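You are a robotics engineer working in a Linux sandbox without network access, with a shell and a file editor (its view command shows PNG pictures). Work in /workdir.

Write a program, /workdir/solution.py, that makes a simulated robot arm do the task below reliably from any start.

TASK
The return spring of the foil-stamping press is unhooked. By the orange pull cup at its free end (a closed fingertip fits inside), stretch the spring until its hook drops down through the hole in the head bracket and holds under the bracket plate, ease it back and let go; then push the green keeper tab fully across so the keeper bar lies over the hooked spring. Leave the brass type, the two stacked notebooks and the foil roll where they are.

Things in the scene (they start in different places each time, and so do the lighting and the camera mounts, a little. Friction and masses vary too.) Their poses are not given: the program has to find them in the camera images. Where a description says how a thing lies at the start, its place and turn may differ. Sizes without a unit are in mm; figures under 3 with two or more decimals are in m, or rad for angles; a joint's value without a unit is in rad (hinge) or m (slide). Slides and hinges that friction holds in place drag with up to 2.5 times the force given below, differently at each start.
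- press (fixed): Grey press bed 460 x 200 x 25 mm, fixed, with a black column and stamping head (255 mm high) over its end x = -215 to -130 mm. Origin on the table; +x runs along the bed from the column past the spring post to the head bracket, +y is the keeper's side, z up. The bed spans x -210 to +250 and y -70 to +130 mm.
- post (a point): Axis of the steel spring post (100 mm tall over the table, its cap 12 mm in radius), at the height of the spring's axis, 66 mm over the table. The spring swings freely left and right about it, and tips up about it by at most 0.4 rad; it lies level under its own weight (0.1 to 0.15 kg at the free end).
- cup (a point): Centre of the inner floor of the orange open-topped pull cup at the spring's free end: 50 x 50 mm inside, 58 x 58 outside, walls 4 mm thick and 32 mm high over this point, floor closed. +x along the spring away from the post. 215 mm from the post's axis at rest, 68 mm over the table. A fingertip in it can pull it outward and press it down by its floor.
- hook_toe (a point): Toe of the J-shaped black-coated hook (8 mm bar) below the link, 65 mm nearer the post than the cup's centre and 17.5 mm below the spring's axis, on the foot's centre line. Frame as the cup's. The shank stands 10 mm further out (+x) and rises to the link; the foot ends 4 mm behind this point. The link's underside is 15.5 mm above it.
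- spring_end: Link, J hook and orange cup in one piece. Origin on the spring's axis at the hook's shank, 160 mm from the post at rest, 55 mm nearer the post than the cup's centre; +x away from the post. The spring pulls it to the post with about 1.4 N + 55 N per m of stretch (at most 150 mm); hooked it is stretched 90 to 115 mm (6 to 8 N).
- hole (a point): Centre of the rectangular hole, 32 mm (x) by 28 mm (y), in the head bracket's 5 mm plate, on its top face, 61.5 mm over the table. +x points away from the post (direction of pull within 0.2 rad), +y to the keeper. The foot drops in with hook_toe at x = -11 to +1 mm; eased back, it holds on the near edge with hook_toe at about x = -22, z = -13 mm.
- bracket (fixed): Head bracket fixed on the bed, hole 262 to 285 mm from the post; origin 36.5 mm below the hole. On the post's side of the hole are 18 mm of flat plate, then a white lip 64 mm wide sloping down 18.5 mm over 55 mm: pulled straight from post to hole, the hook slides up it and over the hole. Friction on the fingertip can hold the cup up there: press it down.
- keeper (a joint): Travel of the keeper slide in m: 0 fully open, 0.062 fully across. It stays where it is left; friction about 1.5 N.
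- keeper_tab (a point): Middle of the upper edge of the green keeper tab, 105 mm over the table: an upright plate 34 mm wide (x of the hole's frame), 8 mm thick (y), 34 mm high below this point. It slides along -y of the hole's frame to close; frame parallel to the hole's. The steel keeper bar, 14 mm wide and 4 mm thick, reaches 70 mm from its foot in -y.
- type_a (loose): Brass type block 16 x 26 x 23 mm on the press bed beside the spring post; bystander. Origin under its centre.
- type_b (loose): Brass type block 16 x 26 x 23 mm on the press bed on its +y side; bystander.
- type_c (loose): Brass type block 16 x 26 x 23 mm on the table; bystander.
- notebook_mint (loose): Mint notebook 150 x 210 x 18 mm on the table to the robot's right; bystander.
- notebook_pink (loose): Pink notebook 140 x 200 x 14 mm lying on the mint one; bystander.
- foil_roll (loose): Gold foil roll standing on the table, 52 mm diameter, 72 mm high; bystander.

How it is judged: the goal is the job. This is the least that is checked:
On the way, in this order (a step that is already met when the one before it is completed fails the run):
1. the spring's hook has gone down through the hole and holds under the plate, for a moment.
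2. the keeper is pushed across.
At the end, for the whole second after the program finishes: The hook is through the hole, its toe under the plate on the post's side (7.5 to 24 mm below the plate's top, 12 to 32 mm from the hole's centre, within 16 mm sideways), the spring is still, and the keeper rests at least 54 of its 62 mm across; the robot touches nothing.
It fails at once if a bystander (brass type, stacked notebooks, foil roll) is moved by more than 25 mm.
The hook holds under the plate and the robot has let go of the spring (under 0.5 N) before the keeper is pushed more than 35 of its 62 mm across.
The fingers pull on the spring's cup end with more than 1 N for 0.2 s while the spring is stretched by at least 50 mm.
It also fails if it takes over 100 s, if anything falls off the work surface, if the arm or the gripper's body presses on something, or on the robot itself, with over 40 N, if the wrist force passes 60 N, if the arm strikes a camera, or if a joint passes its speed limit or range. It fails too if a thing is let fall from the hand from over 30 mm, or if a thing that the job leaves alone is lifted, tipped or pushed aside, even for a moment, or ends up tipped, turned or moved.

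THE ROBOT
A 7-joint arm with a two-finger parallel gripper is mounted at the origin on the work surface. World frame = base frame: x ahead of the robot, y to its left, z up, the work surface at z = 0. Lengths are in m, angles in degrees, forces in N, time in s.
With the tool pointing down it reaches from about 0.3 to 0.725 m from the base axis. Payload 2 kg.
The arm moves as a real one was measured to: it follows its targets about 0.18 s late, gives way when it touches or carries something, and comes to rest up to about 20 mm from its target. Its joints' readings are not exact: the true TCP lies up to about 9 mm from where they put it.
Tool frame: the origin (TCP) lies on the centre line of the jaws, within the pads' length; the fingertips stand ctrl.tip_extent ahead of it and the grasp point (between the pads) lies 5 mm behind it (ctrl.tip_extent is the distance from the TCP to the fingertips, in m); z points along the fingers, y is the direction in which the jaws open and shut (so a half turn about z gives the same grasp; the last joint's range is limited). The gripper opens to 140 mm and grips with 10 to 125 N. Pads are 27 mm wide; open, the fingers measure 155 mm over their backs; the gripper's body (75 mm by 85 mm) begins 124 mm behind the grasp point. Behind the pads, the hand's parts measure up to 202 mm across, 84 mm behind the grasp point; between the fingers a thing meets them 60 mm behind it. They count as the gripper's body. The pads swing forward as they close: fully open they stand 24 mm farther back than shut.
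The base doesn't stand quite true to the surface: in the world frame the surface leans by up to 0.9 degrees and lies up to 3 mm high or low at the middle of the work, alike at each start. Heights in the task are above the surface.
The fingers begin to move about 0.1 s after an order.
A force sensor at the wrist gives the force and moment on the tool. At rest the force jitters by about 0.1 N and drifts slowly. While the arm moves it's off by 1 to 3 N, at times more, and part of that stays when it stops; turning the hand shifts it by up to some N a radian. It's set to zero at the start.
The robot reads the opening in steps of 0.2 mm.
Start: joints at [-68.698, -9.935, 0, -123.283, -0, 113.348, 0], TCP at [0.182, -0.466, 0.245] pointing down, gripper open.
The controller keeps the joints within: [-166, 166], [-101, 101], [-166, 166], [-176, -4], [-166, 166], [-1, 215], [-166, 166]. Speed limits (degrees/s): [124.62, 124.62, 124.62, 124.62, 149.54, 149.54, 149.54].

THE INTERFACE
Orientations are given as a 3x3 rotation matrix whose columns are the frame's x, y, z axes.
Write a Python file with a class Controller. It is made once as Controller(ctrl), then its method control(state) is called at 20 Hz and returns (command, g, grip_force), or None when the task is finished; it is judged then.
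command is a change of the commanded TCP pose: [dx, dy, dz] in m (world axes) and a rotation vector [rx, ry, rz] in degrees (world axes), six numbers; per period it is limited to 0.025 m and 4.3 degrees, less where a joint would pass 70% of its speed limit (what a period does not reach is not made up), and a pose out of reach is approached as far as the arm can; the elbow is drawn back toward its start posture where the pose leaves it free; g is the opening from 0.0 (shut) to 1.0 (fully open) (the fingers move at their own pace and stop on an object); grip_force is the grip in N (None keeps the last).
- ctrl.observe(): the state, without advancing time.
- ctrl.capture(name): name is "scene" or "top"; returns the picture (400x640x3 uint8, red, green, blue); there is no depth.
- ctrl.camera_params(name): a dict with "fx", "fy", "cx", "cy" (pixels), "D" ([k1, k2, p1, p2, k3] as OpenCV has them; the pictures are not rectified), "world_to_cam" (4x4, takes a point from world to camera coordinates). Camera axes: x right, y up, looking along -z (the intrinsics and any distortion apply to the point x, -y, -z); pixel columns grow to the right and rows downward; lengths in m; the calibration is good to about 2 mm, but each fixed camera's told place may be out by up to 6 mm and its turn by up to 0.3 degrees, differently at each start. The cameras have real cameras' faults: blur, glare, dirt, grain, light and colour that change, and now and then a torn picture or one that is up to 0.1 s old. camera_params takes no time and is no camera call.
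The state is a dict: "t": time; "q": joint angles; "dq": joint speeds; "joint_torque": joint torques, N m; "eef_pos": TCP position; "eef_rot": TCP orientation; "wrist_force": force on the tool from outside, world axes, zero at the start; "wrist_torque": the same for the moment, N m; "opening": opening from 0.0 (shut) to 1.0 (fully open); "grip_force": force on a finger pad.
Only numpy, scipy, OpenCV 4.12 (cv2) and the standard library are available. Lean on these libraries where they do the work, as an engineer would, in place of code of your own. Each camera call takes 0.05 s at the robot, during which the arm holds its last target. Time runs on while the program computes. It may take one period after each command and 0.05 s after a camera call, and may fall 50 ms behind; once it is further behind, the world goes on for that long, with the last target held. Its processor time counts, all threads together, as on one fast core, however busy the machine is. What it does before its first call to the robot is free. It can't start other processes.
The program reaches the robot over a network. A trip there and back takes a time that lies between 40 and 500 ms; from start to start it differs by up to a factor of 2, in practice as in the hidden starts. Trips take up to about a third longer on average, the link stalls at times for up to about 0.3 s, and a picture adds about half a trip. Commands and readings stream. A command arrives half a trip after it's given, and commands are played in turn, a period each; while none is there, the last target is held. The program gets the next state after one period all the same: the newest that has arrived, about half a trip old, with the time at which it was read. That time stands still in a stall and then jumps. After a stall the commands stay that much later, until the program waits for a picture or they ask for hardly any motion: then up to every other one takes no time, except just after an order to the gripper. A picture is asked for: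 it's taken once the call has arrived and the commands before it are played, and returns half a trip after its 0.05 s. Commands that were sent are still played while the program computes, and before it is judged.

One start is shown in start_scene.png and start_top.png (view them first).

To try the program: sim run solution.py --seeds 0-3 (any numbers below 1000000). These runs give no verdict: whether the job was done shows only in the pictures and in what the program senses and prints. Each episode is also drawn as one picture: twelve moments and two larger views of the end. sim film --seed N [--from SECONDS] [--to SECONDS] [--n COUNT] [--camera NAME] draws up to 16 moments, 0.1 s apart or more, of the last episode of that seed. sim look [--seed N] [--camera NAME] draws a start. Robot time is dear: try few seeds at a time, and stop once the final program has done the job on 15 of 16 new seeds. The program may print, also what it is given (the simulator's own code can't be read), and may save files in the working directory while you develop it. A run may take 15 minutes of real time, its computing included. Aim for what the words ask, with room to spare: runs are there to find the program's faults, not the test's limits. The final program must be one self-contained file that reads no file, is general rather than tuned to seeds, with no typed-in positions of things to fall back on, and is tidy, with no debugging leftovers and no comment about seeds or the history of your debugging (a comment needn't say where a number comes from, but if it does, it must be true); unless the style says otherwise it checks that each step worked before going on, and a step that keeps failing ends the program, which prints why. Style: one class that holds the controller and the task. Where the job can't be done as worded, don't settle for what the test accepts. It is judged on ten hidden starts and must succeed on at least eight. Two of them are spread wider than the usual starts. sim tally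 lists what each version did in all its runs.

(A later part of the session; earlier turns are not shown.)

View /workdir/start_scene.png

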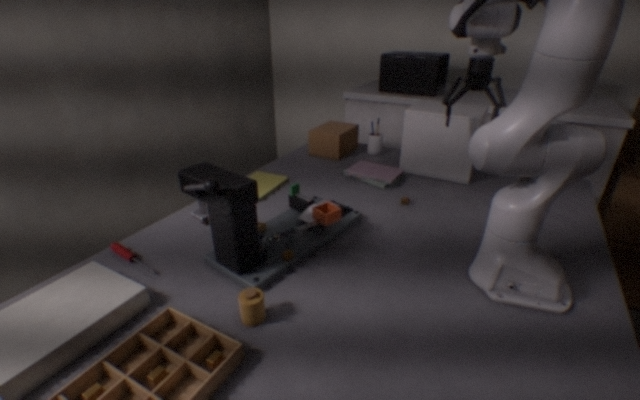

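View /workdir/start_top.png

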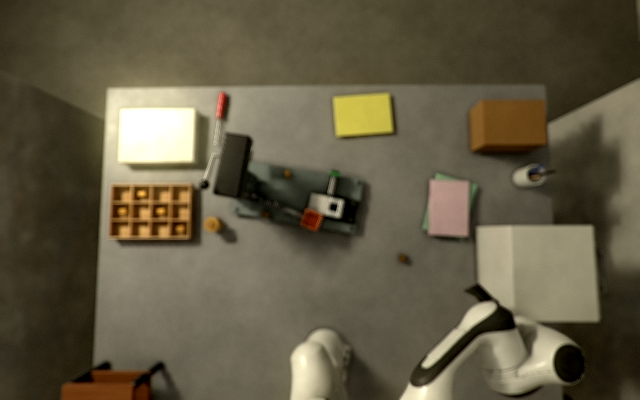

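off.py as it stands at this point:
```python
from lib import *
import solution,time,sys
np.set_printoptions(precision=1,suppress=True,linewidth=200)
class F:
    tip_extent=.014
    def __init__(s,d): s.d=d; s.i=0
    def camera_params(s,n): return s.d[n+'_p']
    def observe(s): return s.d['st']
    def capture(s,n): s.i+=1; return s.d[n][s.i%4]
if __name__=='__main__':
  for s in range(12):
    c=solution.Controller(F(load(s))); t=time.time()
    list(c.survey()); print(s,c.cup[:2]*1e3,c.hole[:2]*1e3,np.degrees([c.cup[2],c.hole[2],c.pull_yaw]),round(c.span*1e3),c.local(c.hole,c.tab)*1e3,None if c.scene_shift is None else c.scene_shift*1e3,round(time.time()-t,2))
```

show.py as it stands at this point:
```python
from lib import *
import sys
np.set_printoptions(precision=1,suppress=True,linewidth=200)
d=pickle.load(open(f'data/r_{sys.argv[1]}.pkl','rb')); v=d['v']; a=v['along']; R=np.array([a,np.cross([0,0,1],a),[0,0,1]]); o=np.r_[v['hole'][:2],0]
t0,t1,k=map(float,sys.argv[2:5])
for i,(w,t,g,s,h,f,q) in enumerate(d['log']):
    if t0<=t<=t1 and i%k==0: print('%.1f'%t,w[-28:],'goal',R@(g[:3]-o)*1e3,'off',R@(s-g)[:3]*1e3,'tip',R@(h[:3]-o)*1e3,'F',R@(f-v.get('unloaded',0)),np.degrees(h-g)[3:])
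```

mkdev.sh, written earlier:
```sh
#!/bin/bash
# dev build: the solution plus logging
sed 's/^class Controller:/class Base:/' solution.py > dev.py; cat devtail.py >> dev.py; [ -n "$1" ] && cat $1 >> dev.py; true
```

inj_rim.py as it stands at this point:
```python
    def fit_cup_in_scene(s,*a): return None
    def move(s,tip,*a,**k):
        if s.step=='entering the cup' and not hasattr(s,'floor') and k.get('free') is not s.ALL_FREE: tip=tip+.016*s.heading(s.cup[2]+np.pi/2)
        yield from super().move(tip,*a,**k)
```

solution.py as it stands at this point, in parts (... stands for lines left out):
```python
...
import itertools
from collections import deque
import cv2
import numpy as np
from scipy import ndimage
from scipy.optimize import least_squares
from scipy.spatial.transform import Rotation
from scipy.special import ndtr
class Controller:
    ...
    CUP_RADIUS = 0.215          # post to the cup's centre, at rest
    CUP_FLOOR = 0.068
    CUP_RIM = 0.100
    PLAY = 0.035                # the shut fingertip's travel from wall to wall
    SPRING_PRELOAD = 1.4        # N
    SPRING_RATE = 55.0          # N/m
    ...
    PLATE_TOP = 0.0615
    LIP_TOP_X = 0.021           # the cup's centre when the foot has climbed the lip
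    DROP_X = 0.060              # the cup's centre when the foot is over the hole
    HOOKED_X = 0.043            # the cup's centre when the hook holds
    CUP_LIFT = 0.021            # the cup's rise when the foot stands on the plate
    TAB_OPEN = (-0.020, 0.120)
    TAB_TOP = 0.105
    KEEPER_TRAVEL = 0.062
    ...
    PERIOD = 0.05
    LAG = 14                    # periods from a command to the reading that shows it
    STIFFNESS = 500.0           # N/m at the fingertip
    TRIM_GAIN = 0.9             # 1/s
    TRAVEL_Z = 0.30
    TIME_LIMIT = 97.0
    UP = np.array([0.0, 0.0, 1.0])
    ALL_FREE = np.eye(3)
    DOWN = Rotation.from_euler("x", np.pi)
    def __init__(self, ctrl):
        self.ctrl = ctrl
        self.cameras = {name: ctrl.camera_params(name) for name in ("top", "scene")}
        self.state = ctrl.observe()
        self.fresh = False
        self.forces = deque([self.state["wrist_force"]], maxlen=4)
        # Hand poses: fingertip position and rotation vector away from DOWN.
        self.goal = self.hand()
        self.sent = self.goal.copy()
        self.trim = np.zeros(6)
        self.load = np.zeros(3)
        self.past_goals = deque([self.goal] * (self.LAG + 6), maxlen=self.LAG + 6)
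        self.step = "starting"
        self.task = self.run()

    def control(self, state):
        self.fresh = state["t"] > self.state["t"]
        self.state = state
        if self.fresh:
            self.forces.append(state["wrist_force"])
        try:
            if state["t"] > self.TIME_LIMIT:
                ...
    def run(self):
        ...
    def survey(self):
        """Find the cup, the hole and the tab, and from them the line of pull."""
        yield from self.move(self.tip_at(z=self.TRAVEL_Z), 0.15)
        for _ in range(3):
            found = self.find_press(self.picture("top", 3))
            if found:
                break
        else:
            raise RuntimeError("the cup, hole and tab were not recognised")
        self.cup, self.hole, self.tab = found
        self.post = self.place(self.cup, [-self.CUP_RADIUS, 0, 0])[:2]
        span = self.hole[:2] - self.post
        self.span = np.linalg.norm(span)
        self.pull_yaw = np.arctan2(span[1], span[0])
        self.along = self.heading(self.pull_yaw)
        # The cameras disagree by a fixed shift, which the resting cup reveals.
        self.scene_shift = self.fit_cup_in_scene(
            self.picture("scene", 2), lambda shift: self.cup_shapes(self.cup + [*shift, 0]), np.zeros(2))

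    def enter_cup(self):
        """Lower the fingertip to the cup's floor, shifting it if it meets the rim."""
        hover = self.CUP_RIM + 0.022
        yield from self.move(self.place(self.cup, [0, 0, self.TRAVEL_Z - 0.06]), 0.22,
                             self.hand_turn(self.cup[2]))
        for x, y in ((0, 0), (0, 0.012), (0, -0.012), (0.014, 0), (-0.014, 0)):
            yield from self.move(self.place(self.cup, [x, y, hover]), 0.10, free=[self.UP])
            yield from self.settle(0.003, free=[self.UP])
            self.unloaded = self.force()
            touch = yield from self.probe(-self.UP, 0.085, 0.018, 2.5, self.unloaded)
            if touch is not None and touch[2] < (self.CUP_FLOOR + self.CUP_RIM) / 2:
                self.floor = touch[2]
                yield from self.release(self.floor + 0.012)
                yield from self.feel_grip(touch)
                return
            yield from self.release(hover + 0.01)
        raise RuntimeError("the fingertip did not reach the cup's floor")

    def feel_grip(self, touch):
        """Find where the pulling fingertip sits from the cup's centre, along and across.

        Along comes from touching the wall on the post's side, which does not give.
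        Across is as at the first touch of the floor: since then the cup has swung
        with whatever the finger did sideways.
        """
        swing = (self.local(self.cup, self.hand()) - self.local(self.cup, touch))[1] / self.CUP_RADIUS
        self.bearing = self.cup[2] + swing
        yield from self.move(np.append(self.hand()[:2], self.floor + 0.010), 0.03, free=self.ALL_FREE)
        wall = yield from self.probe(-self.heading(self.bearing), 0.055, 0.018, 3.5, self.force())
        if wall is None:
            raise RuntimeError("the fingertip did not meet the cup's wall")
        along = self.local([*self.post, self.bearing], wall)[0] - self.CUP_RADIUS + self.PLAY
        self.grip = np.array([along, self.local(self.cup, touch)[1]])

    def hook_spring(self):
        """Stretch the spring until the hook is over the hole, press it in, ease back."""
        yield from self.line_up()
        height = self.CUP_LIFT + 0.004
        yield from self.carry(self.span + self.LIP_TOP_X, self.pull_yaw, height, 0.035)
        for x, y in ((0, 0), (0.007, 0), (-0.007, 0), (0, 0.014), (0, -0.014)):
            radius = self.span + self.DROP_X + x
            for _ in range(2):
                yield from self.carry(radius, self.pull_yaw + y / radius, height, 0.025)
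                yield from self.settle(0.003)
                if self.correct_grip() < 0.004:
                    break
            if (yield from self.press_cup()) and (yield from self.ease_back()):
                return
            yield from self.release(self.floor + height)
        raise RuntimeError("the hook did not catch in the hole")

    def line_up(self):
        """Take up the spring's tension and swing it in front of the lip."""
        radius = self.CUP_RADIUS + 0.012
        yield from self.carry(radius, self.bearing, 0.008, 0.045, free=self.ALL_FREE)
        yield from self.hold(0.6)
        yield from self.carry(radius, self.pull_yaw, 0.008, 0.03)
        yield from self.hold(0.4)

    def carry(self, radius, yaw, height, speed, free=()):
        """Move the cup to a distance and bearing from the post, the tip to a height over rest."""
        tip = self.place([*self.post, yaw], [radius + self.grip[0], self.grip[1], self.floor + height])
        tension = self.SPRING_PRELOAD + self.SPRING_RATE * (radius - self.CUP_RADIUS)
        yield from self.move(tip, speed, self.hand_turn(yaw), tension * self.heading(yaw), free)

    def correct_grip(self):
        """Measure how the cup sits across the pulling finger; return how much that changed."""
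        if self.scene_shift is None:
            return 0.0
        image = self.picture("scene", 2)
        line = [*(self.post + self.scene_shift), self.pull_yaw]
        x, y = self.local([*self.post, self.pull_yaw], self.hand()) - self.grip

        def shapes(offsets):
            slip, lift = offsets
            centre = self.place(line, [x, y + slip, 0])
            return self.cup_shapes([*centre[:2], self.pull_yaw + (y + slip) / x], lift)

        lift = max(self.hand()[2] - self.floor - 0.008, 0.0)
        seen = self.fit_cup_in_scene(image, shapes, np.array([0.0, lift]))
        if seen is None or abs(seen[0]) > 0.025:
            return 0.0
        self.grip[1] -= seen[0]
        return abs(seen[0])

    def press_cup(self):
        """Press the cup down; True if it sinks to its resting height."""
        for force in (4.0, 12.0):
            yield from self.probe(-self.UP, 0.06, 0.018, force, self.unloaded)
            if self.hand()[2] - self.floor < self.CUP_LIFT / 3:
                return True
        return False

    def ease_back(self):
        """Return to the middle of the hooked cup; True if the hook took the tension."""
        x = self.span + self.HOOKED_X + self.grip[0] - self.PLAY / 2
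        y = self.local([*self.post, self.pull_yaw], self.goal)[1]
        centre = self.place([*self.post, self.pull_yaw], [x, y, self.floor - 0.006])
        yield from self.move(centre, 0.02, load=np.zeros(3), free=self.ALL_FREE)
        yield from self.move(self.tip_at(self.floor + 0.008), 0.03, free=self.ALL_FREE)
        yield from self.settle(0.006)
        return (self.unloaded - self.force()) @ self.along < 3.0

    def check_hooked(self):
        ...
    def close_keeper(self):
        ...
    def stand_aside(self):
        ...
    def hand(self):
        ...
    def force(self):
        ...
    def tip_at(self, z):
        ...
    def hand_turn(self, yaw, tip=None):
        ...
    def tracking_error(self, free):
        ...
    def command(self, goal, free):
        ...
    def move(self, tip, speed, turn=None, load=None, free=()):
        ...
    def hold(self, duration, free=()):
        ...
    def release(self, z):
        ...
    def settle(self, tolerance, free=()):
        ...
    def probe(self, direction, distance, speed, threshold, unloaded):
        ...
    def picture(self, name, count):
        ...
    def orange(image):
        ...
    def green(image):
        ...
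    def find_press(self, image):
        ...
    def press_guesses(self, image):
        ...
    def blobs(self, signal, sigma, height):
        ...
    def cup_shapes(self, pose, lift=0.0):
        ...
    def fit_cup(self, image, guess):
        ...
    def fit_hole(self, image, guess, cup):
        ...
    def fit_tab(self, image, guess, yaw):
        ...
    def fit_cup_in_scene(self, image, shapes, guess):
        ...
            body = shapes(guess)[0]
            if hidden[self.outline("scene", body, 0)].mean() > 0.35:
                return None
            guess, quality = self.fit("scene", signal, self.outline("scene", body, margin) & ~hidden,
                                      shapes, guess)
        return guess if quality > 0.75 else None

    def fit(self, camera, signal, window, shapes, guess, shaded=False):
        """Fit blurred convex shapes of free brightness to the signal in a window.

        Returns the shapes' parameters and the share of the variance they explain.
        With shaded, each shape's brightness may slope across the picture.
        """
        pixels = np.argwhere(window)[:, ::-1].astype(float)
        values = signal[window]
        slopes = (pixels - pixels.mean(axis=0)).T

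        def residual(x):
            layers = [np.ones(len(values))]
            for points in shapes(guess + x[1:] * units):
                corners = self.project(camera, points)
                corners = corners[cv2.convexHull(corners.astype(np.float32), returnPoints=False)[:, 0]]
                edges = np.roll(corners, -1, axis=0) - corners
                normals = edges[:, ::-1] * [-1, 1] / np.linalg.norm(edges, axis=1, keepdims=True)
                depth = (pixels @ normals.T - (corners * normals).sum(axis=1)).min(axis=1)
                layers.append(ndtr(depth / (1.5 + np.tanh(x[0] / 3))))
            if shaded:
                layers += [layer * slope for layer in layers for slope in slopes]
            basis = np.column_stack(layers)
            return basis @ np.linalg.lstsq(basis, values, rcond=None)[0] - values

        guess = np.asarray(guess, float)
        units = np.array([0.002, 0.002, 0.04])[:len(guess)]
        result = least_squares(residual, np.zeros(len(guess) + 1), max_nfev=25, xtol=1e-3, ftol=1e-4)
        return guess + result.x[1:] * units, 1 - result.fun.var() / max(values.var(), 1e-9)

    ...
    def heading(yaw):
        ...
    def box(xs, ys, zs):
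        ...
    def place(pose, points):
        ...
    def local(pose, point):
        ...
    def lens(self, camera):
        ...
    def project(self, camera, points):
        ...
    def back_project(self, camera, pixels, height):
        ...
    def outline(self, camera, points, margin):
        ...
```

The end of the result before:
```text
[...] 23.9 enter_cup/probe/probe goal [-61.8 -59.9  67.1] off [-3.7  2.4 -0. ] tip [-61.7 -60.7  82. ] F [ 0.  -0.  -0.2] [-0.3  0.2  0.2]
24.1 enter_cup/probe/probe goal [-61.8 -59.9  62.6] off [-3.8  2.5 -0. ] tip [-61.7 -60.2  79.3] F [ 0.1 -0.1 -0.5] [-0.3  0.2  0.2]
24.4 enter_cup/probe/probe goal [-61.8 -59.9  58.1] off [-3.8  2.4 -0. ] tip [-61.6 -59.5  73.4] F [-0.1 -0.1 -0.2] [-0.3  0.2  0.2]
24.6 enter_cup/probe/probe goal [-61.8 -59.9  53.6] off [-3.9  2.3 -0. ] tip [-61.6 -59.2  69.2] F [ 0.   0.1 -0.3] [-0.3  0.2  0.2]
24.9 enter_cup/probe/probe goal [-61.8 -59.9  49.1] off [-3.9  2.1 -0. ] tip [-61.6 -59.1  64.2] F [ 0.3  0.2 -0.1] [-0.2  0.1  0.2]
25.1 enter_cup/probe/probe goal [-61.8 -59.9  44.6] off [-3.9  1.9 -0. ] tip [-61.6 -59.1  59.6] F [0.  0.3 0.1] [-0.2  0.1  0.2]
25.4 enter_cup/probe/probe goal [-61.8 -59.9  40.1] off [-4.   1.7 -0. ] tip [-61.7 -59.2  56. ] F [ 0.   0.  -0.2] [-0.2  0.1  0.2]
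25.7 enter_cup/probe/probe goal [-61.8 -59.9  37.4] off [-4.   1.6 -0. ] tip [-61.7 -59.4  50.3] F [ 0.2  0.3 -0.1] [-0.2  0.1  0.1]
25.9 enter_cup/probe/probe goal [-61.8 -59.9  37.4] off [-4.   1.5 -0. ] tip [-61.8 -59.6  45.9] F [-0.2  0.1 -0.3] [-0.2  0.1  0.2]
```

```bash
cd /workdir; cat > fing.py <<'E'
from off import *
import glob
L=[]
for f in sorted(glob.glob('data/r_*.pkl')):
    d=pickle.load(open(f,'rb')); dd=load(0); dd['top_p']=d['cams']['top']; dd['scene_p']=p=d['cams']['scene']
    c=solution.Controller(F(dd)); c.__dict__.update(d['v'])
    sc=[x for x in d['pics'] if x[0]=='scene']
    if len(sc)<2 or 'scene_shift' not in d['v'] or 'bearing' not in d['v']: continue
    n,t,h,im=sc[-1]; ref=cv2.GaussianBlur(sc[0][3].mean(-1),(0,0),.7); sig=cv2.GaussianBlur(im.mean(-1),(0,0),.7)/(ref+3)
    ea=c.grip[0]-.0175; line=[*(h[:2]+c.scene_shift),c.pull_yaw]
    sh=lambda y:[c.place(line,c.box((-ea-.0075,-ea+.0075),(y[0]-.0135,y[0]+.0135),(h[2],h[2]+.09)))]
    w=c.outline('scene',c.place(line,c.box((-ea,),(-.035,.035),(h[2]+.036,h[2]+.052))),0)
    y,q=c.fit('scene',sig,w,sh,[0.])
    print(f,'true finger minus reading: along %.1f lateral %.1f q %.2f'%(-ea*1e3,y[0]*1e3,q),c.hole[:2]*1e3)
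    ctr=proj(p,[*line[:2],.12])[0];k=6;o=crop(gam(im,.6),ctr,50,50,k); uv=(proj(p,sh(y)[0])-ctr+25)*k; cv2.polylines(o,[cv2.convexHull(uv.astype(np.int32))],True,(0,255,255),1); L.append(o)
save('pics/e.png',grid(L,6))
E
python3 fing.py
```

View /workdir/pics/e.png

```text
data/r_13587.pkl true finger minus reading: along 1.5 lateral -1.8 q 0.97 [ 516.6 -222.7]
data/r_1436.pkl true finger minus reading: along 4.3 lateral -6.5 q 0.97 [ 487.  -236.5]
data/r_18750.pkl true finger minus reading: along 1.0 lateral 1.7 q 0.96 [560.4 -39.5]
data/r_2456.pkl true finger minus reading: along 3.3 lateral -6.5 q 0.95 [482.9 -67.3]
data/r_26985.pkl true finger minus reading: along -4.0 lateral -10.8 q 0.96 [523.6 -20.1]
data/r_37488.pkl true finger minus reading: along 2.2 lateral 3.0 q 0.91 [464.6 -80.1]
data/r_43487.pkl true finger minus reading: along -2.1 lateral -3.2 q 0.96 [ 538.1 -175.3]
data/r_48309.pkl true finger minus reading: along -0.0 lateral -5.4 q 0.97 [ 533.3 -138.4]
data/r_6428.pkl true finger minus reading: along -6.8 lateral 5.1 q 0.85 [ 538.7 -214.9]
data/r_9253.pkl true finger minus reading: along -4.8 lateral -2.7 q 0.97 [ 517.2 -131.3]
data/r_9983.pkl true finger minus reading: along -1.7 lateral -5.9 q 0.93 [ 521.9 -124.1]
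```

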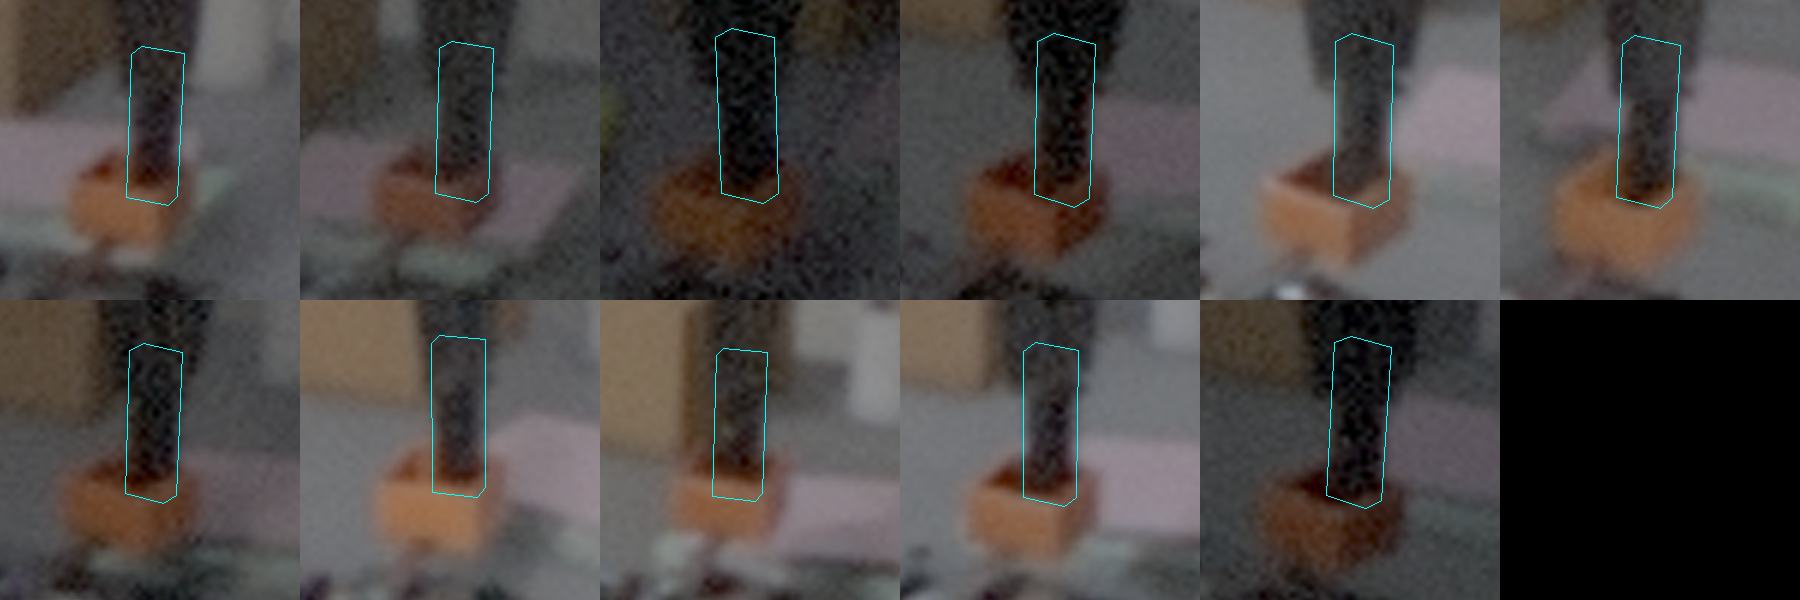

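```bash
cd /workdir; python3 - <<'E'
s=open('solution.py').read()
a=s.index("        # The cameras disagree"); b=s.index("    def press_cup")
s=s[:a]+'''        # The cameras disagree by a fixed shift, which the resting cup reveals.
        self.backdrop = self.picture("scene", 2)
        self.scene_shift = self.fit_cup_in_scene(
            self.backdrop, lambda shift: self.cup_shapes(self.cup + [*shift, 0]), np.zeros(2))

    def enter_cup(self):
        """Lower the fingertip to the cup's floor, shifting it if it meets the rim."""
        sighting = self.CUP_RIM + 0.060
        yield from self.move(self.place(self.cup, [0, 0, self.TRAVEL_Z - 0.06]), 0.22,
                             self.hand_turn(self.cup[2]))
        for x, y in ((0, 0), (0, 0.011), (0, -0.011), (0.013, 0), (-0.013, 0)):
            yield from self.move(self.place(self.cup, [0, 0, sighting]), 0.10, free=self.ALL_FREE)
            yield from self.hold(0.4, self.ALL_FREE)
            miss = self.sight_cup()
            hover = self.place(self.cup, [x, y, self.CUP_RIM + 0.020]) - miss
            yield from self.move(hover, 0.06, free=[self.UP])
            yield from self.settle(0.003, free=[self.UP])
            self.unloaded = self.force()
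            touch = yield from self.probe(-self.UP, 0.08, 0.018, 2.5, self.unloaded)
            if touch is None:
                yield from self.release(sighting)
                continue
            inside = touch[2] < (self.CUP_FLOOR + self.CUP_RIM) / 2
            yield from self.release(touch[2] + 0.012)
            # The cup has swung with whatever the pressing finger did sideways.
            across = self.local(self.cup, touch)[1]
            self.cup = self.swung_cup(self.local(self.cup, self.hand())[1] - across)
            if inside:
                self.floor = touch[2]
                self.grip = np.array([(yield from self.feel_wall()) + self.PLAY, across])
                return
        raise RuntimeError("the fingertip did not reach the cup's floor")

    def swung_cup(self, sideways):
        """The resting cup's pose after swinging about the post."""
        yaw = self.cup[2] + sideways / self.CUP_RADIUS
        return np.append(self.post + self.CUP_RADIUS * self.heading(yaw)[:2], yaw)

    def sight_cup(self):
        """Refresh the cup's swing; return how far the finger is seen from where it is read."""
        if self.scene_shift is None:
            return np.zeros(3)
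        image = self.picture("scene", 2)
        swing = self.fit_cup_in_scene(
            image, lambda y: self.cup_shapes(self.swung_cup(y[0]) + [*self.scene_shift, 0]), np.zeros(1))
        if swing is not None:
            self.cup = self.swung_cup(swing[0])
        return self.fit_finger(image)

    def feel_wall(self):
        """Touch the wall on the post's side, which does not give; return the tip's x in the cup."""
        yield from self.move(np.append(self.hand()[:2], self.floor + 0.010), 0.03, free=self.ALL_FREE)
        wall = yield from self.probe(-self.heading(self.cup[2]), 0.055, 0.018, 3.5, self.force())
        if wall is None:
            raise RuntimeError("the fingertip did not meet the cup's wall")
        return self.local(self.cup, wall)[0]

    def hook_spring(self):
        """Stretch the spring until the hook is over the hole, press it in, ease back."""
        # Take up the tension and swing into line while the hook is still short of the lip.
        taut = self.CUP_RADIUS + 0.012
        yield from self.carry(taut, self.cup[2], 0.008, 0.045, free=self.ALL_FREE)
        yield from self.hold(0.6)
        yield from self.carry(taut, self.pull_yaw, 0.008, 0.03)
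        yield from self.hold(0.4)
        height = self.CUP_LIFT + 0.004
        yield from self.carry(self.span + self.LIP_TOP_X, self.pull_yaw, height, 0.035)
        for x, y in ((0, 0), (-0.007, 0), (0.007, 0), (0, 0.014), (0, -0.014)):
            radius = self.span + self.DROP_X + x
            for _ in range(3):
                yield from self.carry(radius, self.pull_yaw + y / radius, height, 0.025)
                yield from self.settle(0.003)
                self.correct_grip()
                if np.all(np.abs(self.carried_cup() - [radius, y]) < [0.0045, 0.006]):
                    break
            if (yield from self.press_cup()) and (yield from self.ease_back()):
                return
            yield from self.release(self.floor + height)
        raise RuntimeError("the hook did not catch in the hole")

    def carry(self, radius, yaw, height, speed, free=()):
        """Move the cup to a distance and bearing from the post, the tip to a height over rest."""
        tip = self.place([*self.post, yaw], [radius + self.grip[0], self.grip[1], self.floor + height])
        tension = self.SPRING_PRELOAD + self.SPRING_RATE * (radius - self.CUP_RADIUS)
        yield from self.move(tip, speed, self.hand_turn(yaw), tension * self.heading(yaw), free)

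    def carried_cup(self):
        """The drawn cup's offset from the post, along and across the line of pull."""
        return self.local([*self.post, self.pull_yaw], self.hand()) - self.grip

    def correct_grip(self):
        """Measure how far the drawn cup has slipped sideways on the finger."""
        if self.scene_shift is None:
            return
        image = self.picture("scene", 2)
        x, y = self.carried_cup()

        def shapes(offsets):
            slip, lift = offsets
            centre = self.place([*(self.post + self.scene_shift), self.pull_yaw], [x, y + slip, 0])
            return self.cup_shapes([*centre[:2], self.pull_yaw + (y + slip) / x], lift)

        seen = self.fit_cup_in_scene(image, shapes, np.array([0.0, self.CUP_LIFT * 0.7]))
        if seen is not None and abs(seen[0]) < 0.025:
            self.grip[1] -= seen[0]

'''+s[b:]
b=s.index("    def fit(self")
s=s[:b]+'''    def fit_finger(self, image):
        """The finger's offset from its reading, across the scene camera's view; zero if unseen."""
        tip = self.hand()[:3] + [*self.scene_shift, 0]
        sideways = np.cross(self.UP, tip - np.linalg.inv(self.lens("scene")[2])[:3, 3])
        sideways /= np.linalg.norm(sideways)
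        finger = self.place([*tip[:2], self.cup[2]],
                            self.box((-0.0075, 0.0075), (-0.0135, 0.0135), (tip[2] - 0.03, tip[2] + 0.08)))
        band = [tip + y * sideways + z * self.UP for y in (-0.04, 0.04) for z in (0.012, 0.040)]
        now, before = (ndimage.gaussian_filter(each.mean(axis=-1), 0.7) for each in (image, self.backdrop))
        (offset,), quality = self.fit("scene", now / (before + 3), self.outline("scene", np.array(band), 0),
                                      lambda y: [finger + y[0] * sideways], np.zeros(1))
        return offset * sideways if quality > 0.6 and abs(offset) < 0.02 else np.zeros(3)

'''+s[b:]
s=s.replace("""        self.task = self.run()
""","""        self.task = self.run()
        # Found along the way
        self.cup = self.hole = self.tab = self.post = None
        self.span = self.pull_yaw = self.along = None       # the line from post to hole
        self.backdrop = self.scene_shift = None
        self.floor = None       # the fingertip's reading on the resting cup's floor
        self.grip = None        # the pulling fingertip's offset from the cup's centre
        self.unloaded = None    # the wrist force with nothing touched
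""")
open('solution.py','w').write(s)
t=open('devtail.py').read()
t=t.replace("hasattr(s,'floor')","s.floor is not None")
t+='''    def fit_finger(s,im):
        o=s.fit
        def f(*a): r=o(*a); s.p('  finger',r[0]*1e3,'q %.2f'%r[1]); return r
        s.fit=f; r=super().fit_finger(im); del s.fit; return r
'''
open('devtail.py','w').write(t)
E
cat > inj_rim.py <<'E'
    def sight_cup(s):
        return super().sight_cup()+.016*s.heading(s.cup[2]+np.pi/2)
E
./mkdev.sh; sim run dev.py --seeds 1; sim run dev.py --seeds 12; ./mkdev.sh inj_blind.py; sim run dev.py --seeds 1;  ./mkdev.sh inj_rim.py; sim run dev.py --seeds 17
```

```text
seed 1: ran (64.55 s, 0.36 s of it while the program computed)
  peaks (forces smoothed over 0.04 s; joint_speed as a share of its limit): {'wrist_N': 18.55, 'joint_speed': 0.32}
  printed:
    3.9   scene [ 2.1 -2.5]
    3.9 id 2300 cup [543.1  55.1] hole [601.9   6.4] [-91.8 -79.  -78.8] span 269 tab [-18.9 118.5] shift [ 2.1 -2.5]
    9.4   scene [0.2]
    9.4   finger [-2.4] q 0.98
    15.4 probe from err [-1.5  0.6 -0.8] -> [547.2  56.5  71.2]
    19.3 probe from err [-0.1 -0.1 -5. ] -> [552.4  62.1  79.6]
    30.4   scene [ 7.5 -2.7]
    30.4 grip [27.9  3.9] -> [27.9 -3.5] cup [71.2 -2.3] h 6.5
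    35.2   scene [-0.4 13.1]
    35.2 grip [27.9 -3.5] -> [27.9 -3.1] cup [59.6 -0. ] h 24.4
    38.5 probe from err [ 0.4  0.5 -0.6] -> [614.1 -80.8  77.7]
    38.5 press True h 3.6 F [-8.4 -1.2  8.5] tip [60.7  0.7]
    42.6 ease True [-0.8 -0.5  0.3]
    46.6 cup at [44.1  0.9] q 0.97
    57.3 probe from err [-0.4 -1.6  1.8] -> [682.   42.6  92.4]
    63.0 tab at [-20.2  57.6] moved [ -1.3 -60.9] q 0.89
    Done: the spring is hooked and the keeper is across.
    63.0 end
seed 1 drawn, picture: /workdir/pics/film_35_1.png
1 run
seed 12: ran (58.78 s, 0.31 s of it while the program computed)
  peaks (forces smoothed over 0.04 s; joint_speed as a share of its limit): {'wrist_N': 14.63, 'joint_speed': 0.37}
  printed:
    3.9   scene [ 5.9 -5.2]
    3.9 id 26985 cup [504.3  41.2] hole [523.6 -20.1] [-104.8 -103.1  -97.5] span 272 tab [-26.6 113.3] shift [ 5.9 -5.2]
    9.2   scene [0.1]
    9.2   finger [-6.9] q 0.97
    15.3 probe from err [-1.8  0.6 -0.5] -> [512.5  44.2  70.7]
    19.1 probe from err [ 0.  -0.2 -4.8] -> [517.3  51.9  80.2]
    30.1   scene [-2.7 14.1]
    30.1 grip [21.5  7. ] -> [21.5  9.7] cup [59.6 -1.7] h 24.7
    33.5 probe from err [ 1.   0.3 -0.3] -> [ 520.9 -103.1   75.6]
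    33.5 press True h -0.5 F [-7.8 -0.9  7.6] tip [61.2  1.8]
    38.1 ease True [ 0.   0.1 -0.2]
    41.8 cup at [43.3  4.7] q 0.97
    52.0 probe from err [-0.6 -1.3  1.5] -> [608.4 -13.5  92. ]
    57.3 tab at [-22.4  58.5] moved [  4.2 -54.8] q 0.92
    Done: the spring is hooked and the keeper is across.
    57.3 end
seed 12 drawn, picture: /workdir/pics/film_36_12.png
1 run
seed 1: ran (64.43 s, 0.24 s of it while the program computed)
  peaks (forces smoothed over 0.04 s; joint_speed as a share of its limit): {'wrist_N': 18.41, 'joint_speed': 0.33}
  printed:
    3.9 id 2300 cup [543.1  55.1] hole [601.9   6.4] [-91.8 -79.  -78.8] span 269 tab [-18.9 118.5] shift None
    12.2 probe from err [-1.4  0.6 -0.6] -> [544.9  54.9 102.4]
    21.0 probe from err [-3.  -1.3 -1.7] -> [562.6  55.   70.9]
    24.8 probe from err [-0.   0.  -5.1] -> [567.2  61.9  79.3]
    35.8 grip [28.5 13.2] -> [28.5 13.2] cup [62.9  3.5] h 18.7
    38.9 probe from err [ 4.  -2.2 -6.3] -> [633.1 -78.9  79.1]
    38.9 press True h 4.6 F [-8.5 -0.5  8.3] tip [61.5  2.8]
    42.6 ease True [-1.   0.1  0.2]
    46.5 cup at [44.   2.1] q 0.97
    57.2 probe from err [-0.4 -1.6  1.8] -> [682.1  42.6  92.2]
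    62.9 tab at [-20.2  57.5] moved [ -1.3 -61. ] q 0.88
    Done: the spring is hooked and the keeper is across.
    62.9 end
seed 1 drawn, picture: /workdir/pics/film_37_1.png
1 run
seed 17: ran (66.92 s, 0.59 s of it while the program computed)
  peaks (forces smoothed over 0.04 s; joint_speed as a share of its limit): {'wrist_N': 19.06, 'joint_speed': 0.3}
  printed:
    3.3   scene [10.7  1.1]
    3.3 id 6276 cup [ 419.7 -118.2] hole [ 450.6 -174.2] [-102.5  -91.2  -93.4] span 266 tab [-21.3 121.1] shift [10.7  1.1]
    7.8   scene [-0.3]
    7.8   finger [-7.3] q 0.95
    12.2 probe from err [-1.4  1.2  0.9] -> [ 412.9 -113.1  100.3]
    15.4   scene [5.5]
    15.4   finger [-8.2] q 0.95
    21.4 probe from err [-2.8  0.7 -0.3] -> [ 432.9 -116.2   69.1]
    25.1 probe from err [-0.  -0.  -4.3] -> [ 439.4 -111.8   76.5]
    35.5   scene [5.5 9.5]
    35.5 grip [25.2  3.9] -> [25.2 -1.6] cup [62.  10.2] h 21.1
    38.9   scene [ 1.4 15.2]
    38.9 grip [25.2 -1.6] -> [25.2 -3. ] cup [59.3 -0.5] h 26.5
    42.3 probe from err [-1.9  0.8  1.5] -> [ 444.7 -260.2   76.9]
    42.3 press True h 2.2 F [-8.  -0.1  7.4] tip [62.1  4.9]
    46.2 ease True [1.  1.  0.2]
    49.8 cup at [43.1 -0.6] q 0.94
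    60.2 probe from err [-0.8 -1.2  1.8] -> [ 538.6 -155.    90.9]
    65.4 tab at [-20.9  59.6] moved [  0.4 -61.5] q 0.90
    Done: the spring is hooked and the keeper is across.
    65.4 end
seed 17 drawn, picture: /workdir/pics/film_38_17.png
1 run
```

```bash
cd /workdir; ./mkdev.sh; sim run dev.py --seeds 1 | head -12; python3 show.py 2300 19 43 5
```

```text
seed 1: ran (64.65 s, 0.36 s of it while the program computed)
  peaks (forces smoothed over 0.04 s; joint_speed as a share of its limit): {'wrist_N': 18.55, 'joint_speed': 0.31}
  printed:
    3.9   scene [ 2.1 -2.5]
    3.9 id 2300 cup [543.1  55.1] hole [601.9   6.4] [-91.8 -79.  -78.8] span 269 tab [-18.9 118.5] shift [ 2.1 -2.5]
    9.4   scene [0.2]
    9.4   finger [-2.4] q 0.98
    15.4 probe from err [-1.5  0.6 -0.8] -> [547.2  56.5  71.2]
    19.3 probe from err [-0.1 -0.1 -5. ] -> [552.4  62.1  79.6]
    30.4   scene [ 7.5 -2.7]
    30.4 grip [27.9  3.9] -> [27.9 -3.5] cup [71.2 -2.3] h 6.5
    35.2   scene [-0.1 12.8]
19.1 p/feel_wall/probe/probe/hold goal [-85.1 -32.8  81.2] off [ 0.8 -2.3  4.7] tip [-64.9 -39.2  80.6] F [ 7.9 -2.2 -0.6] [-0.9 -0.7 -0.1]
19.4 hook_spring/carry/move goal [-83.5 -33.1  81.1] off [ 0.9 -2.3  4.7] tip [-64.9 -39.2  81. ] F [ 7.6 -2.  -0.5] [-1.  -0.6 -0.1]
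19.6 hook_spring/carry/move goal [-74.6 -34.9  80.9] off [ 1.5 -2.4  4.7] tip [-64.9 -39.2  81. ] F [ 7.6 -2.  -0.6] [-1.  -0.6 -0.3]
19.9 hook_spring/carry/move goal [-59.9 -37.9  80.4] off [ 2.3 -2.6  4.7] tip [-64.9 -39.2  81. ] F [ 7.5 -2.  -0.6] [-1.  -0.6 -0.7]
20.1 hook_spring/carry/move goal [-43.1 -41.3  79.9] off [ 3.4 -2.8  4.7] tip [-64.7 -39.2  81. ] F [ 6.  -1.9 -0.9] [-1.  -0.6 -1.1]
20.3 hook_spring/carry/move goal [-28.4 -44.2  79.5] off [ 4.2 -2.9  4.7] tip [-64.1 -39.3  81. ] F [ 1.7 -0.7 -1.5] [-1.  -0.6 -1.5]
20.6 hook_spring/carry/move goal [-19.5 -46.   79.2] off [ 4.8 -3.   4.7] tip [-55.1 -39.6  81.3] F [ 0.3 -0.7 -0.1] [-1.1 -0.7 -2. ]
20.9 hook_spring/hold goal [-18.  -46.3  79.2] off [ 4.8 -3.1  4.6] tip [-35.7 -41.9  81.4] F [ 0.8 -1.  -0.1] [-1.3 -0.7 -1.7]
21.1 hook_spring/hold goal [-18.  -46.3  79.2] off [ 4.8 -3.4  4.2] tip [-22.8 -43.8  81.4] F [-1.5 -0.   0. ] [-1.1 -0.6 -1.4]
21.4 hook_spring/hold goal [-18.  -46.3  79.2] off [ 4.7 -3.8  3.7] tip [-17.4 -44.7  81.4] F [-1.6 -0.  -0. ] [-1.  -0.6 -1.2]
21.6 hook_spring/carry/move goal [-17.8 -43.7  79.2] off [ 4.4 -4.1  3.2] tip [-16.4 -44.9  81.4] F [-2.   0.1  0.1] [-1.  -0.6 -1.7]
21.9 hook_spring/carry/move goal [-17.2 -36.3  79.2] off [ 4.1 -4.3  2.7] tip [-16.6 -44.9  81.3] F [-2.2  0.1  0.2] [-0.9 -0.6 -3.3]
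22.1 hook_spring/carry/move goal [-16.3 -25.8  79.2] off [ 3.7 -4.3  2.2] tip [-16.2 -45.   81.3] F [-2.   0.1 -0. ] [-0.9 -0.6 -5.5]
22.4 hook_spring/carry/move goal [-15.3 -14.3  79.2] off [ 3.4 -4.   1.7] tip [-16.2 -45.   81.3] F [-2.1  0.1  0.2] [-0.8 -0.6 -7.4]
22.6 hook_spring/carry/move goal [-14.5  -4.3  79.2] off [ 3.  -3.6  1.2] tip [-15.8 -40.3  81.4] F [-1.7 -0.6  0.4] [-0.8 -0.7 -7.7]
22.8 hook_spring/carry/move goal [-13.9   2.2  79.2] off [ 2.7 -3.5  0.8] tip [-15.  -31.2  81.3] F [-2.2  0.   0.8] [-0.7 -1.  -7.3]
23.1 hook_spring/hold goal [-13.8   3.9  79.2] off [ 2.3 -3.3  0.3] tip [-14.2 -18.8  81.3] F [-2.9 -0.2  0.6] [-0.7 -1.  -4.9]
23.4 hook_spring/hold goal [-13.8   3.9  79.2] off [ 2.  -3.2 -0.2] tip [-13.4  -7.4  81.1] F [-2.3 -0.6  1.7] [-0.7 -1.  -2.6]
23.6 hook_spring/carry/move goal [-12.8   3.9  79.4] off [ 1.9 -3.2 -0.6] tip [-13.  -0.  81.] F [-2.4 -0.3  1.9] [-0.7 -0.9 -1.2]
23.9 hook_spring/carry/move goal [-7.2  3.9 81. ] off [ 2.3 -3.  -1. ] tip [-13.    2.5  80.8] F [-2.4 -0.3  2.1] [-0.6 -0.9 -0.8]
24.0 hook_spring/carry/move goal [ 2.6  3.9 83.6] off [ 3.2 -2.8 -1.3] tip [-13.1   2.6  80.8] F [-2.4 -0.2  2.1] [-0.6 -0.8 -0.8]
24.4 hook_spring/carry/move goal [15.   3.9 87. ] off [ 4.6 -2.5 -1.5] tip [-11.4   2.6  80.9] F [-2.7 -0.6  1.7] [-0.5 -0.7 -0.7]
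24.6 hook_spring/carry/move goal [27.7  3.9 90.4] off [ 6.1 -2.2 -1.6] tip [-5.9  2.4 81.3] F [-3.1 -0.3  1. ] [-0.4 -0.6 -0.7]
24.9 hook_spring/carry/move goal [38.8  3.9 93.4] off [ 7.3 -1.8 -1.4] tip [ 2.1  2.3 82.3] F [-4.8 -0.2  0.5] [-0.  -0.4 -0.6]
25.1 hook_spring/carry/move goal [46.2  3.9 95.5] off [ 8.3 -1.5 -1.2] tip [ 7.7  2.8 85. ] F [-7.6  0.2  1.1] [ 0.5 -0.2 -0.5]
25.3 hook_spring/carry/move goal [48.9  3.9 96.2] off [ 9.4 -1.3 -1.1] tip [14.3  3.5 88.3] F [-8.3  0.   1.6] [ 0.8 -0.1 -0.5]
25.6 hook_spring/carry/move goal [51.2  3.9 96.2] off [11.8 -1.4 -1.2] tip [24.5  4.5 93.2] F [-9.2 -0.2  1.9] [ 1.2 -0.  -0.4]
25.9 hook_spring/carry/move goal [57.5  3.9 96.2] off [14.8 -1.5 -1.3] tip [29.5  5.1 95.5] F [-10.2  -0.3   2.2] [ 1.3 -0.  -0.3]
26.1 hook_spring/carry/move goal [66.5  3.9 96.2] off [18.  -1.5 -1.4] tip [31.4  5.5 96.3] F [-10.1  -0.2   2.5] [ 1.3  0.  -0.3]
26.3 hook_spring/carry/move goal [75.8  3.9 96.2] off [20.9 -1.6 -1.5] tip [33.3  5.8 97.1] F [-11.8  -0.    3.2] [ 1.4  0.  -0.2]
26.6 hook_spring/carry/move goal [83.4  3.9 96.2] off [24.  -1.9 -2. ] tip [38.7  6.6 99.4] F [-13.9  -0.4   5.1] [ 1.8 -0.  -0.2]
26.8 hook_spring/carry/move goal [87.5  3.9 96.2] off [26.2 -2.1 -2.8] tip [ 42.5   7.1 101.1] F [-15.   -0.7   6.2] [ 2.  -0.  -0.1]
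27.1 hook_spring/settle/hold goal [87.9  3.9 96.2] off [28.  -2.4 -4.1] tip [ 50.5   8.2 104.3] F [-17.2  -0.7   8.1] [ 2.5 -0.  -0. ]
27.3 hook_spring/settle/hold goal [87.9  3.9 96.2] off [30.1 -3.1 -6.2] tip [ 66.    8.4 105.4] F [-10.6   0.    7.1] [ 2.4 -0.3 -0.3]
27.6 hook_spring/settle/hold goal [87.9  3.9 96.2] off [31.9 -4.1 -8.2] tip [ 78.2   8.3 104.9] F [-11.   -1.5   8.8] [ 2.3 -0.4 -0.4]
27.9 hook_spring/settle goal [87.9  3.9 96.2] off [ 34.   -5.1 -10.1] tip [ 78.4   8.2 104.8] F [-11.9  -1.    9.4] [ 2.3 -0.4 -0.4]
28.1 hook_spring/settle goal [87.9  3.9 96.2] off [ 36.1  -6.  -12. ] tip [ 78.5   8.2 104.7] F [-12.5  -0.9  10.1] [ 2.3 -0.4 -0.4]
28.4 hook_spring/settle goal [87.9  3.9 96.2] off [ 38.2  -7.  -13.9] tip [ 78.6   8.1 104.6] F [-13.3  -0.6  11. ] [ 2.3 -0.4 -0.4]
28.5 hook_spring/settle goal [87.9  3.9 96.2] off [ 39.8  -7.7 -15.5] tip [ 78.7   8.1 104.6] F [-13.9  -0.5  11.6] [ 2.3 -0.4 -0.4]
28.9 hook_spring/settle goal [87.9  3.9 96.2] off [ 41.7  -8.6 -17.3] tip [ 80.1   7.5 104.2] F [-14.1   0.4  12.2] [ 2.3 -0.4 -0.4]
30.5 hook_spring/carry/move goal [87.9  2.1 96.2] off [ 41.1  -7.5 -16.6] tip [99.1 -5.9 77.7] F [-8.4  0.2  0.3] [ 1.4  1.8 -0.5]
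30.8 hook_spring/carry/move goal [87.9 -3.3 96.2] off [ 39.2  -5.5 -14.3] tip [99.  -5.9 77.7] F [-8.5  0.2  0.3] [ 1.4  1.8 -0.5]
31.0 hook_spring/settle/hold goal [87.9 -3.5 96.2] off [ 37.3  -3.4 -12.1] tip [99.1 -5.9 77.7] F [-8.5  0.1  0.3] [ 1.4  1.8 -0.5]
31.3 hook_spring/settle/hold goal [87.9 -3.5 96.2] off [35.2 -2.3 -9.8] tip [99.5 -5.9 77.7] F [-8.5  0.   0.3] [ 1.3  1.8 -0.5]
31.5 hook_spring/settle/hold goal [87.9 -3.5 96.2] off [33.  -1.8 -7.6] tip [99.9 -5.8 77.7] F [-8.3 -0.1  0.2] [ 1.3  1.8 -0.4]
31.8 hook_spring/settle goal [87.9 -3.5 96.2] off [30.8 -1.5 -5.3] tip [98.5 -4.8 77.9] F [-8.6 -0.3  0.2] [ 1.2  1.7 -0.2]
32.1 hook_spring/settle goal [87.9 -3.5 96.2] off [28.6 -1.4 -3.1] tip [97.2 -3.9 78.7] F [-8.5  0.1 -0.5] [ 1.2  1.7 -0. ]
32.3 hook_spring/settle goal [87.9 -3.5 96.2] off [26.7 -1.4 -0.8] tip [95.7 -3.  79.7] F [-8.3 -0.2 -1.3] [1.1 1.6 0.2]
32.5 hook_spring/settle goal [87.9 -3.5 96.2] off [25.1 -1.6  1.4] tip [94.4 -2.2 80.5] F [-8.4 -0.1 -1.9] [1.1 1.5 0.4]
32.8 hook_spring/settle goal [87.9 -3.5 96.2] off [23.9 -2.1  3.7] tip [92.9 -1.2 81.7] F [-8.5 -0.4 -2.1] [1.1 1.4 0.6]
33.1 hook_spring/settle goal [87.9 -3.5 96.2] off [22.9 -2.8  5.9] tip [91.5 -0.  84.4] F [-8.3 -0.4 -2.1] [1.  1.2 0.8]
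33.3 hook_spring/settle goal [87.9 -3.5 96.2] off [22.3 -3.6  8.2] tip [90.3 -0.1 86.6] F [-7.9  0.1 -2.1] [0.9 1.1 1. ]
33.5 hook_spring/settle goal [87.9 -3.5 96.2] off [21.9 -4.3 10. ] tip [89.4 -0.4 88.6] F [-8.4 -0.5 -2.4] [0.8 1.  1.1]
35.3 ss_cup/press_cup/probe/probe goal [87.9 -3.5 94.4] off [21.7 -4.7 10.9] tip [87.5 -3.1 95.5] F [-8.  -0.  -2.4] [0.6 0.7 1. ]
35.5 ss_cup/press_cup/probe/probe goal [87.9 -3.5 89.9] off [21.8 -4.8 10.9] tip [87.5 -3.1 95.6] F [-8.   0.  -2.3] [0.6 0.7 1. ]
35.8 ss_cup/press_cup/probe/probe goal [87.9 -3.5 85.4] off [21.9 -4.9 10.9] tip [87.5 -3.2 95.5] F [-7.8  0.  -2. ] [0.6 0.7 1. ]
36.0 ss_cup/press_cup/probe/probe goal [87.9 -3.5 80.9] off [22.1 -4.8 10.9] tip [87.1 -4.5 94.1] F [-8.1  0.  -2. ] [0.6 0.8 0.9]
36.3 ss_cup/press_cup/probe/probe goal [87.9 -3.5 76.4] off [22.2 -4.4 10.9] tip [87.  -6.1 89.7] F [-8.2 -0.1 -2.3] [0.5 0.8 0.8]
36.5 ss_cup/press_cup/probe/probe goal [87.9 -3.5 71.9] off [22.5 -3.7 10.9] tip [86.8 -7.  87. ] F [-7.9  0.1 -2.5] [0.5 0.7 0.8]
36.8 ss_cup/press_cup/probe/probe goal [87.9 -3.5 67.4] off [22.7 -2.9 10.9] tip [86.8 -7.4 84.7] F [-7.8  0.4 -2.4] [0.4 0.6 0.7]
37.0 ss_cup/press_cup/probe/probe goal [87.9 -3.5 62.9] off [23.  -1.9 10.9] tip [86.7 -8.1 82.2] F [-7.7  0.1 -1.8] [0.4 0.5 0.7]
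37.3 ss_cup/press_cup/probe/probe goal [87.9 -3.5 58.4] off [23.2 -0.9 10.9] tip [86.8 -7.9 79.1] F [-8.1 -0.1 -0.6] [0.3 0.4 0.6]
37.5 ss_cup/press_cup/probe/probe goal [87.9 -3.5 53.9] off [23.4 -0.1 10.9] tip [87.4 -6.4 77.8] F [-8.   0.2  0.7] [0.2 0.2 0.5]
37.8 ss_cup/press_cup/probe/probe goal [87.9 -3.5 49.4] off [23.4  0.4 10.9] tip [87.8 -5.2 77.7] F [-8.2 -0.5  3.9] [ 0.1 -0.   0.5]
38.0 p/press_cup/probe/probe/hold goal [87.9 -3.5 48.5] off [23.4  0.4 10.9] tip [88.1 -4.4 77.6] F [-8.5 -1.   6.1] [ 0.1 -0.1  0.4]
38.3 p/press_cup/probe/probe/hold goal [87.9 -3.5 48.5] off [23.4  0.4 10.9] tip [88.4 -3.4 77.4] F [-8.4 -0.9  8.5] [-0.  -0.3  0.3]
38.5 p/press_cup/probe/probe/hold goal [87.9 -3.5 48.5] off [23.4  0.4 10.9] tip [88.6 -2.3 75.4] F [-8.6 -1.   8.3] [-0.  -0.4  0.3]
38.8 ing/ease_back/ease_back/move goal [86.5 -3.5 49.1] off [22.8  0.4 10.9] tip [88.6 -2.  73.4] F [-8.7 -1.1  8.6] [-0.1 -0.4  0.3]
38.9 ing/ease_back/ease_back/move goal [82.6 -3.5 51. ] off [21.1  0.4 10.9] tip [88.6 -2.  73.4] F [-8.7 -1.2  8.4] [-0.1 -0.4  0.3]
39.3 ing/ease_back/ease_back/move goal [76.7 -3.5 53.9] off [18.5  0.4 10.9] tip [88.5 -2.  73.4] F [-8.4 -1.3  8.4] [-0.1 -0.4  0.3]
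39.5 ing/ease_back/ease_back/move goal [69.9 -3.5 57.2] off [15.5  0.4 10.9] tip [88.5 -2.  73.4] F [-8.2 -1.2  8.3] [-0.1 -0.4  0.3]
39.8 ing/ease_back/ease_back/move goal [63.2 -3.5 60.4] off [12.5  0.4 10.9] tip [87.9 -1.3 73.4] F [-6.9 -0.7  6.9] [-0.3 -0.4  0.3]
40.0 ing/ease_back/ease_back/move goal [57.7 -3.5 63.1] off [10.1  0.4 10.9] tip [83.4  0.9 73.4] F [-6.3 -0.5  6.1] [-0.4 -0.5  0.3]
40.3 ing/ease_back/ease_back/move goal [54.3 -3.5 64.7] off [ 8.5  0.4 10.9] tip [76.4  3.  73. ] F [-4.4 -0.4  3.8] [-0.7 -0.5  0.4]
40.5 ing/ease_back/ease_back/move goal [53.4 -3.5 65.5] off [ 8.1  0.4 10.9] tip [75.9  2.7 71.1] F [-1.3 -0.2  2.1] [-1.3 -0.5  0.4]
40.7 ing/ease_back/ease_back/move goal [53.4 -3.5 74.3] off [ 8.1  0.4 10.9] tip [74.8  2.3 70.7] F [ 0.1 -0.4  0.7] [-1.7 -0.4  0.4]
41.0 e_back/ease_back/settle/hold goal [53.4 -3.5 79.2] off [ 7.6  0.2 10.6] tip [69.7  2.1 70.8] F [-0.1 -0.5  1. ] [-1.7 -0.3  0.4]
41.3 e_back/ease_back/settle/hold goal [53.4 -3.5 79.2] off [ 5.3 -1.1  9.9] tip [62.8  1.7 71.1] F [-1.  -0.3  0.5] [-1.7 -0.2  0.5]
41.5 e_back/ease_back/settle/hold goal [53.4 -3.5 79.2] off [ 3.6 -2.1 10. ] tip [62.7  2.2 72.5] F [-0.7 -0.9  0.8] [-1.7 -0.3  0.5]
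41.8 e_back/ease_back/settle/hold goal [53.4 -3.5 79.2] off [ 1.3 -3.8  9.7] tip [63.9  6.4 83.1] F [-0.8 -0.6  0.9] [-1.9 -1.3  0.5]
42.0 g/ease_back/ease_back/settle goal [53.4 -3.5 79.2] off [-0.9 -5.7  8.5] tip [63.   6.  84.4] F [-1.1 -0.6  0.4] [-1.9 -1.4  0.5]
42.2 g/ease_back/ease_back/settle goal [53.4 -3.5 79.2] off [-2.8 -7.6  7.5] tip [61.4  4.6 83.1] F [-0.7 -0.7  0.4] [-1.9 -1.2  0.5]
42.5 g/ease_back/ease_back/settle goal [53.4 -3.5 79.2] off [-4.1 -8.9  6.8] tip [59.9  3.3 83.1] F [-0.8 -0.5  0.3] [-1.9 -1.1  0.5]
42.8 heck_hooked/stand_aside/move goal [53.4 -3.5 80.1] off [-4.8 -9.6  6.3] tip [57.7  0.5 82.5] F [-0.6 -0.8  0.2] [-1.8 -0.9  0.5]
43.0 heck_hooked/stand_aside/move goal [53.4 -3.5 90.1] off [-4.8 -9.6  6.3] tip [56.  -1.9 81.4] F [-0.6 -0.6  0.3] [-1.8 -0.7  0.5]
```

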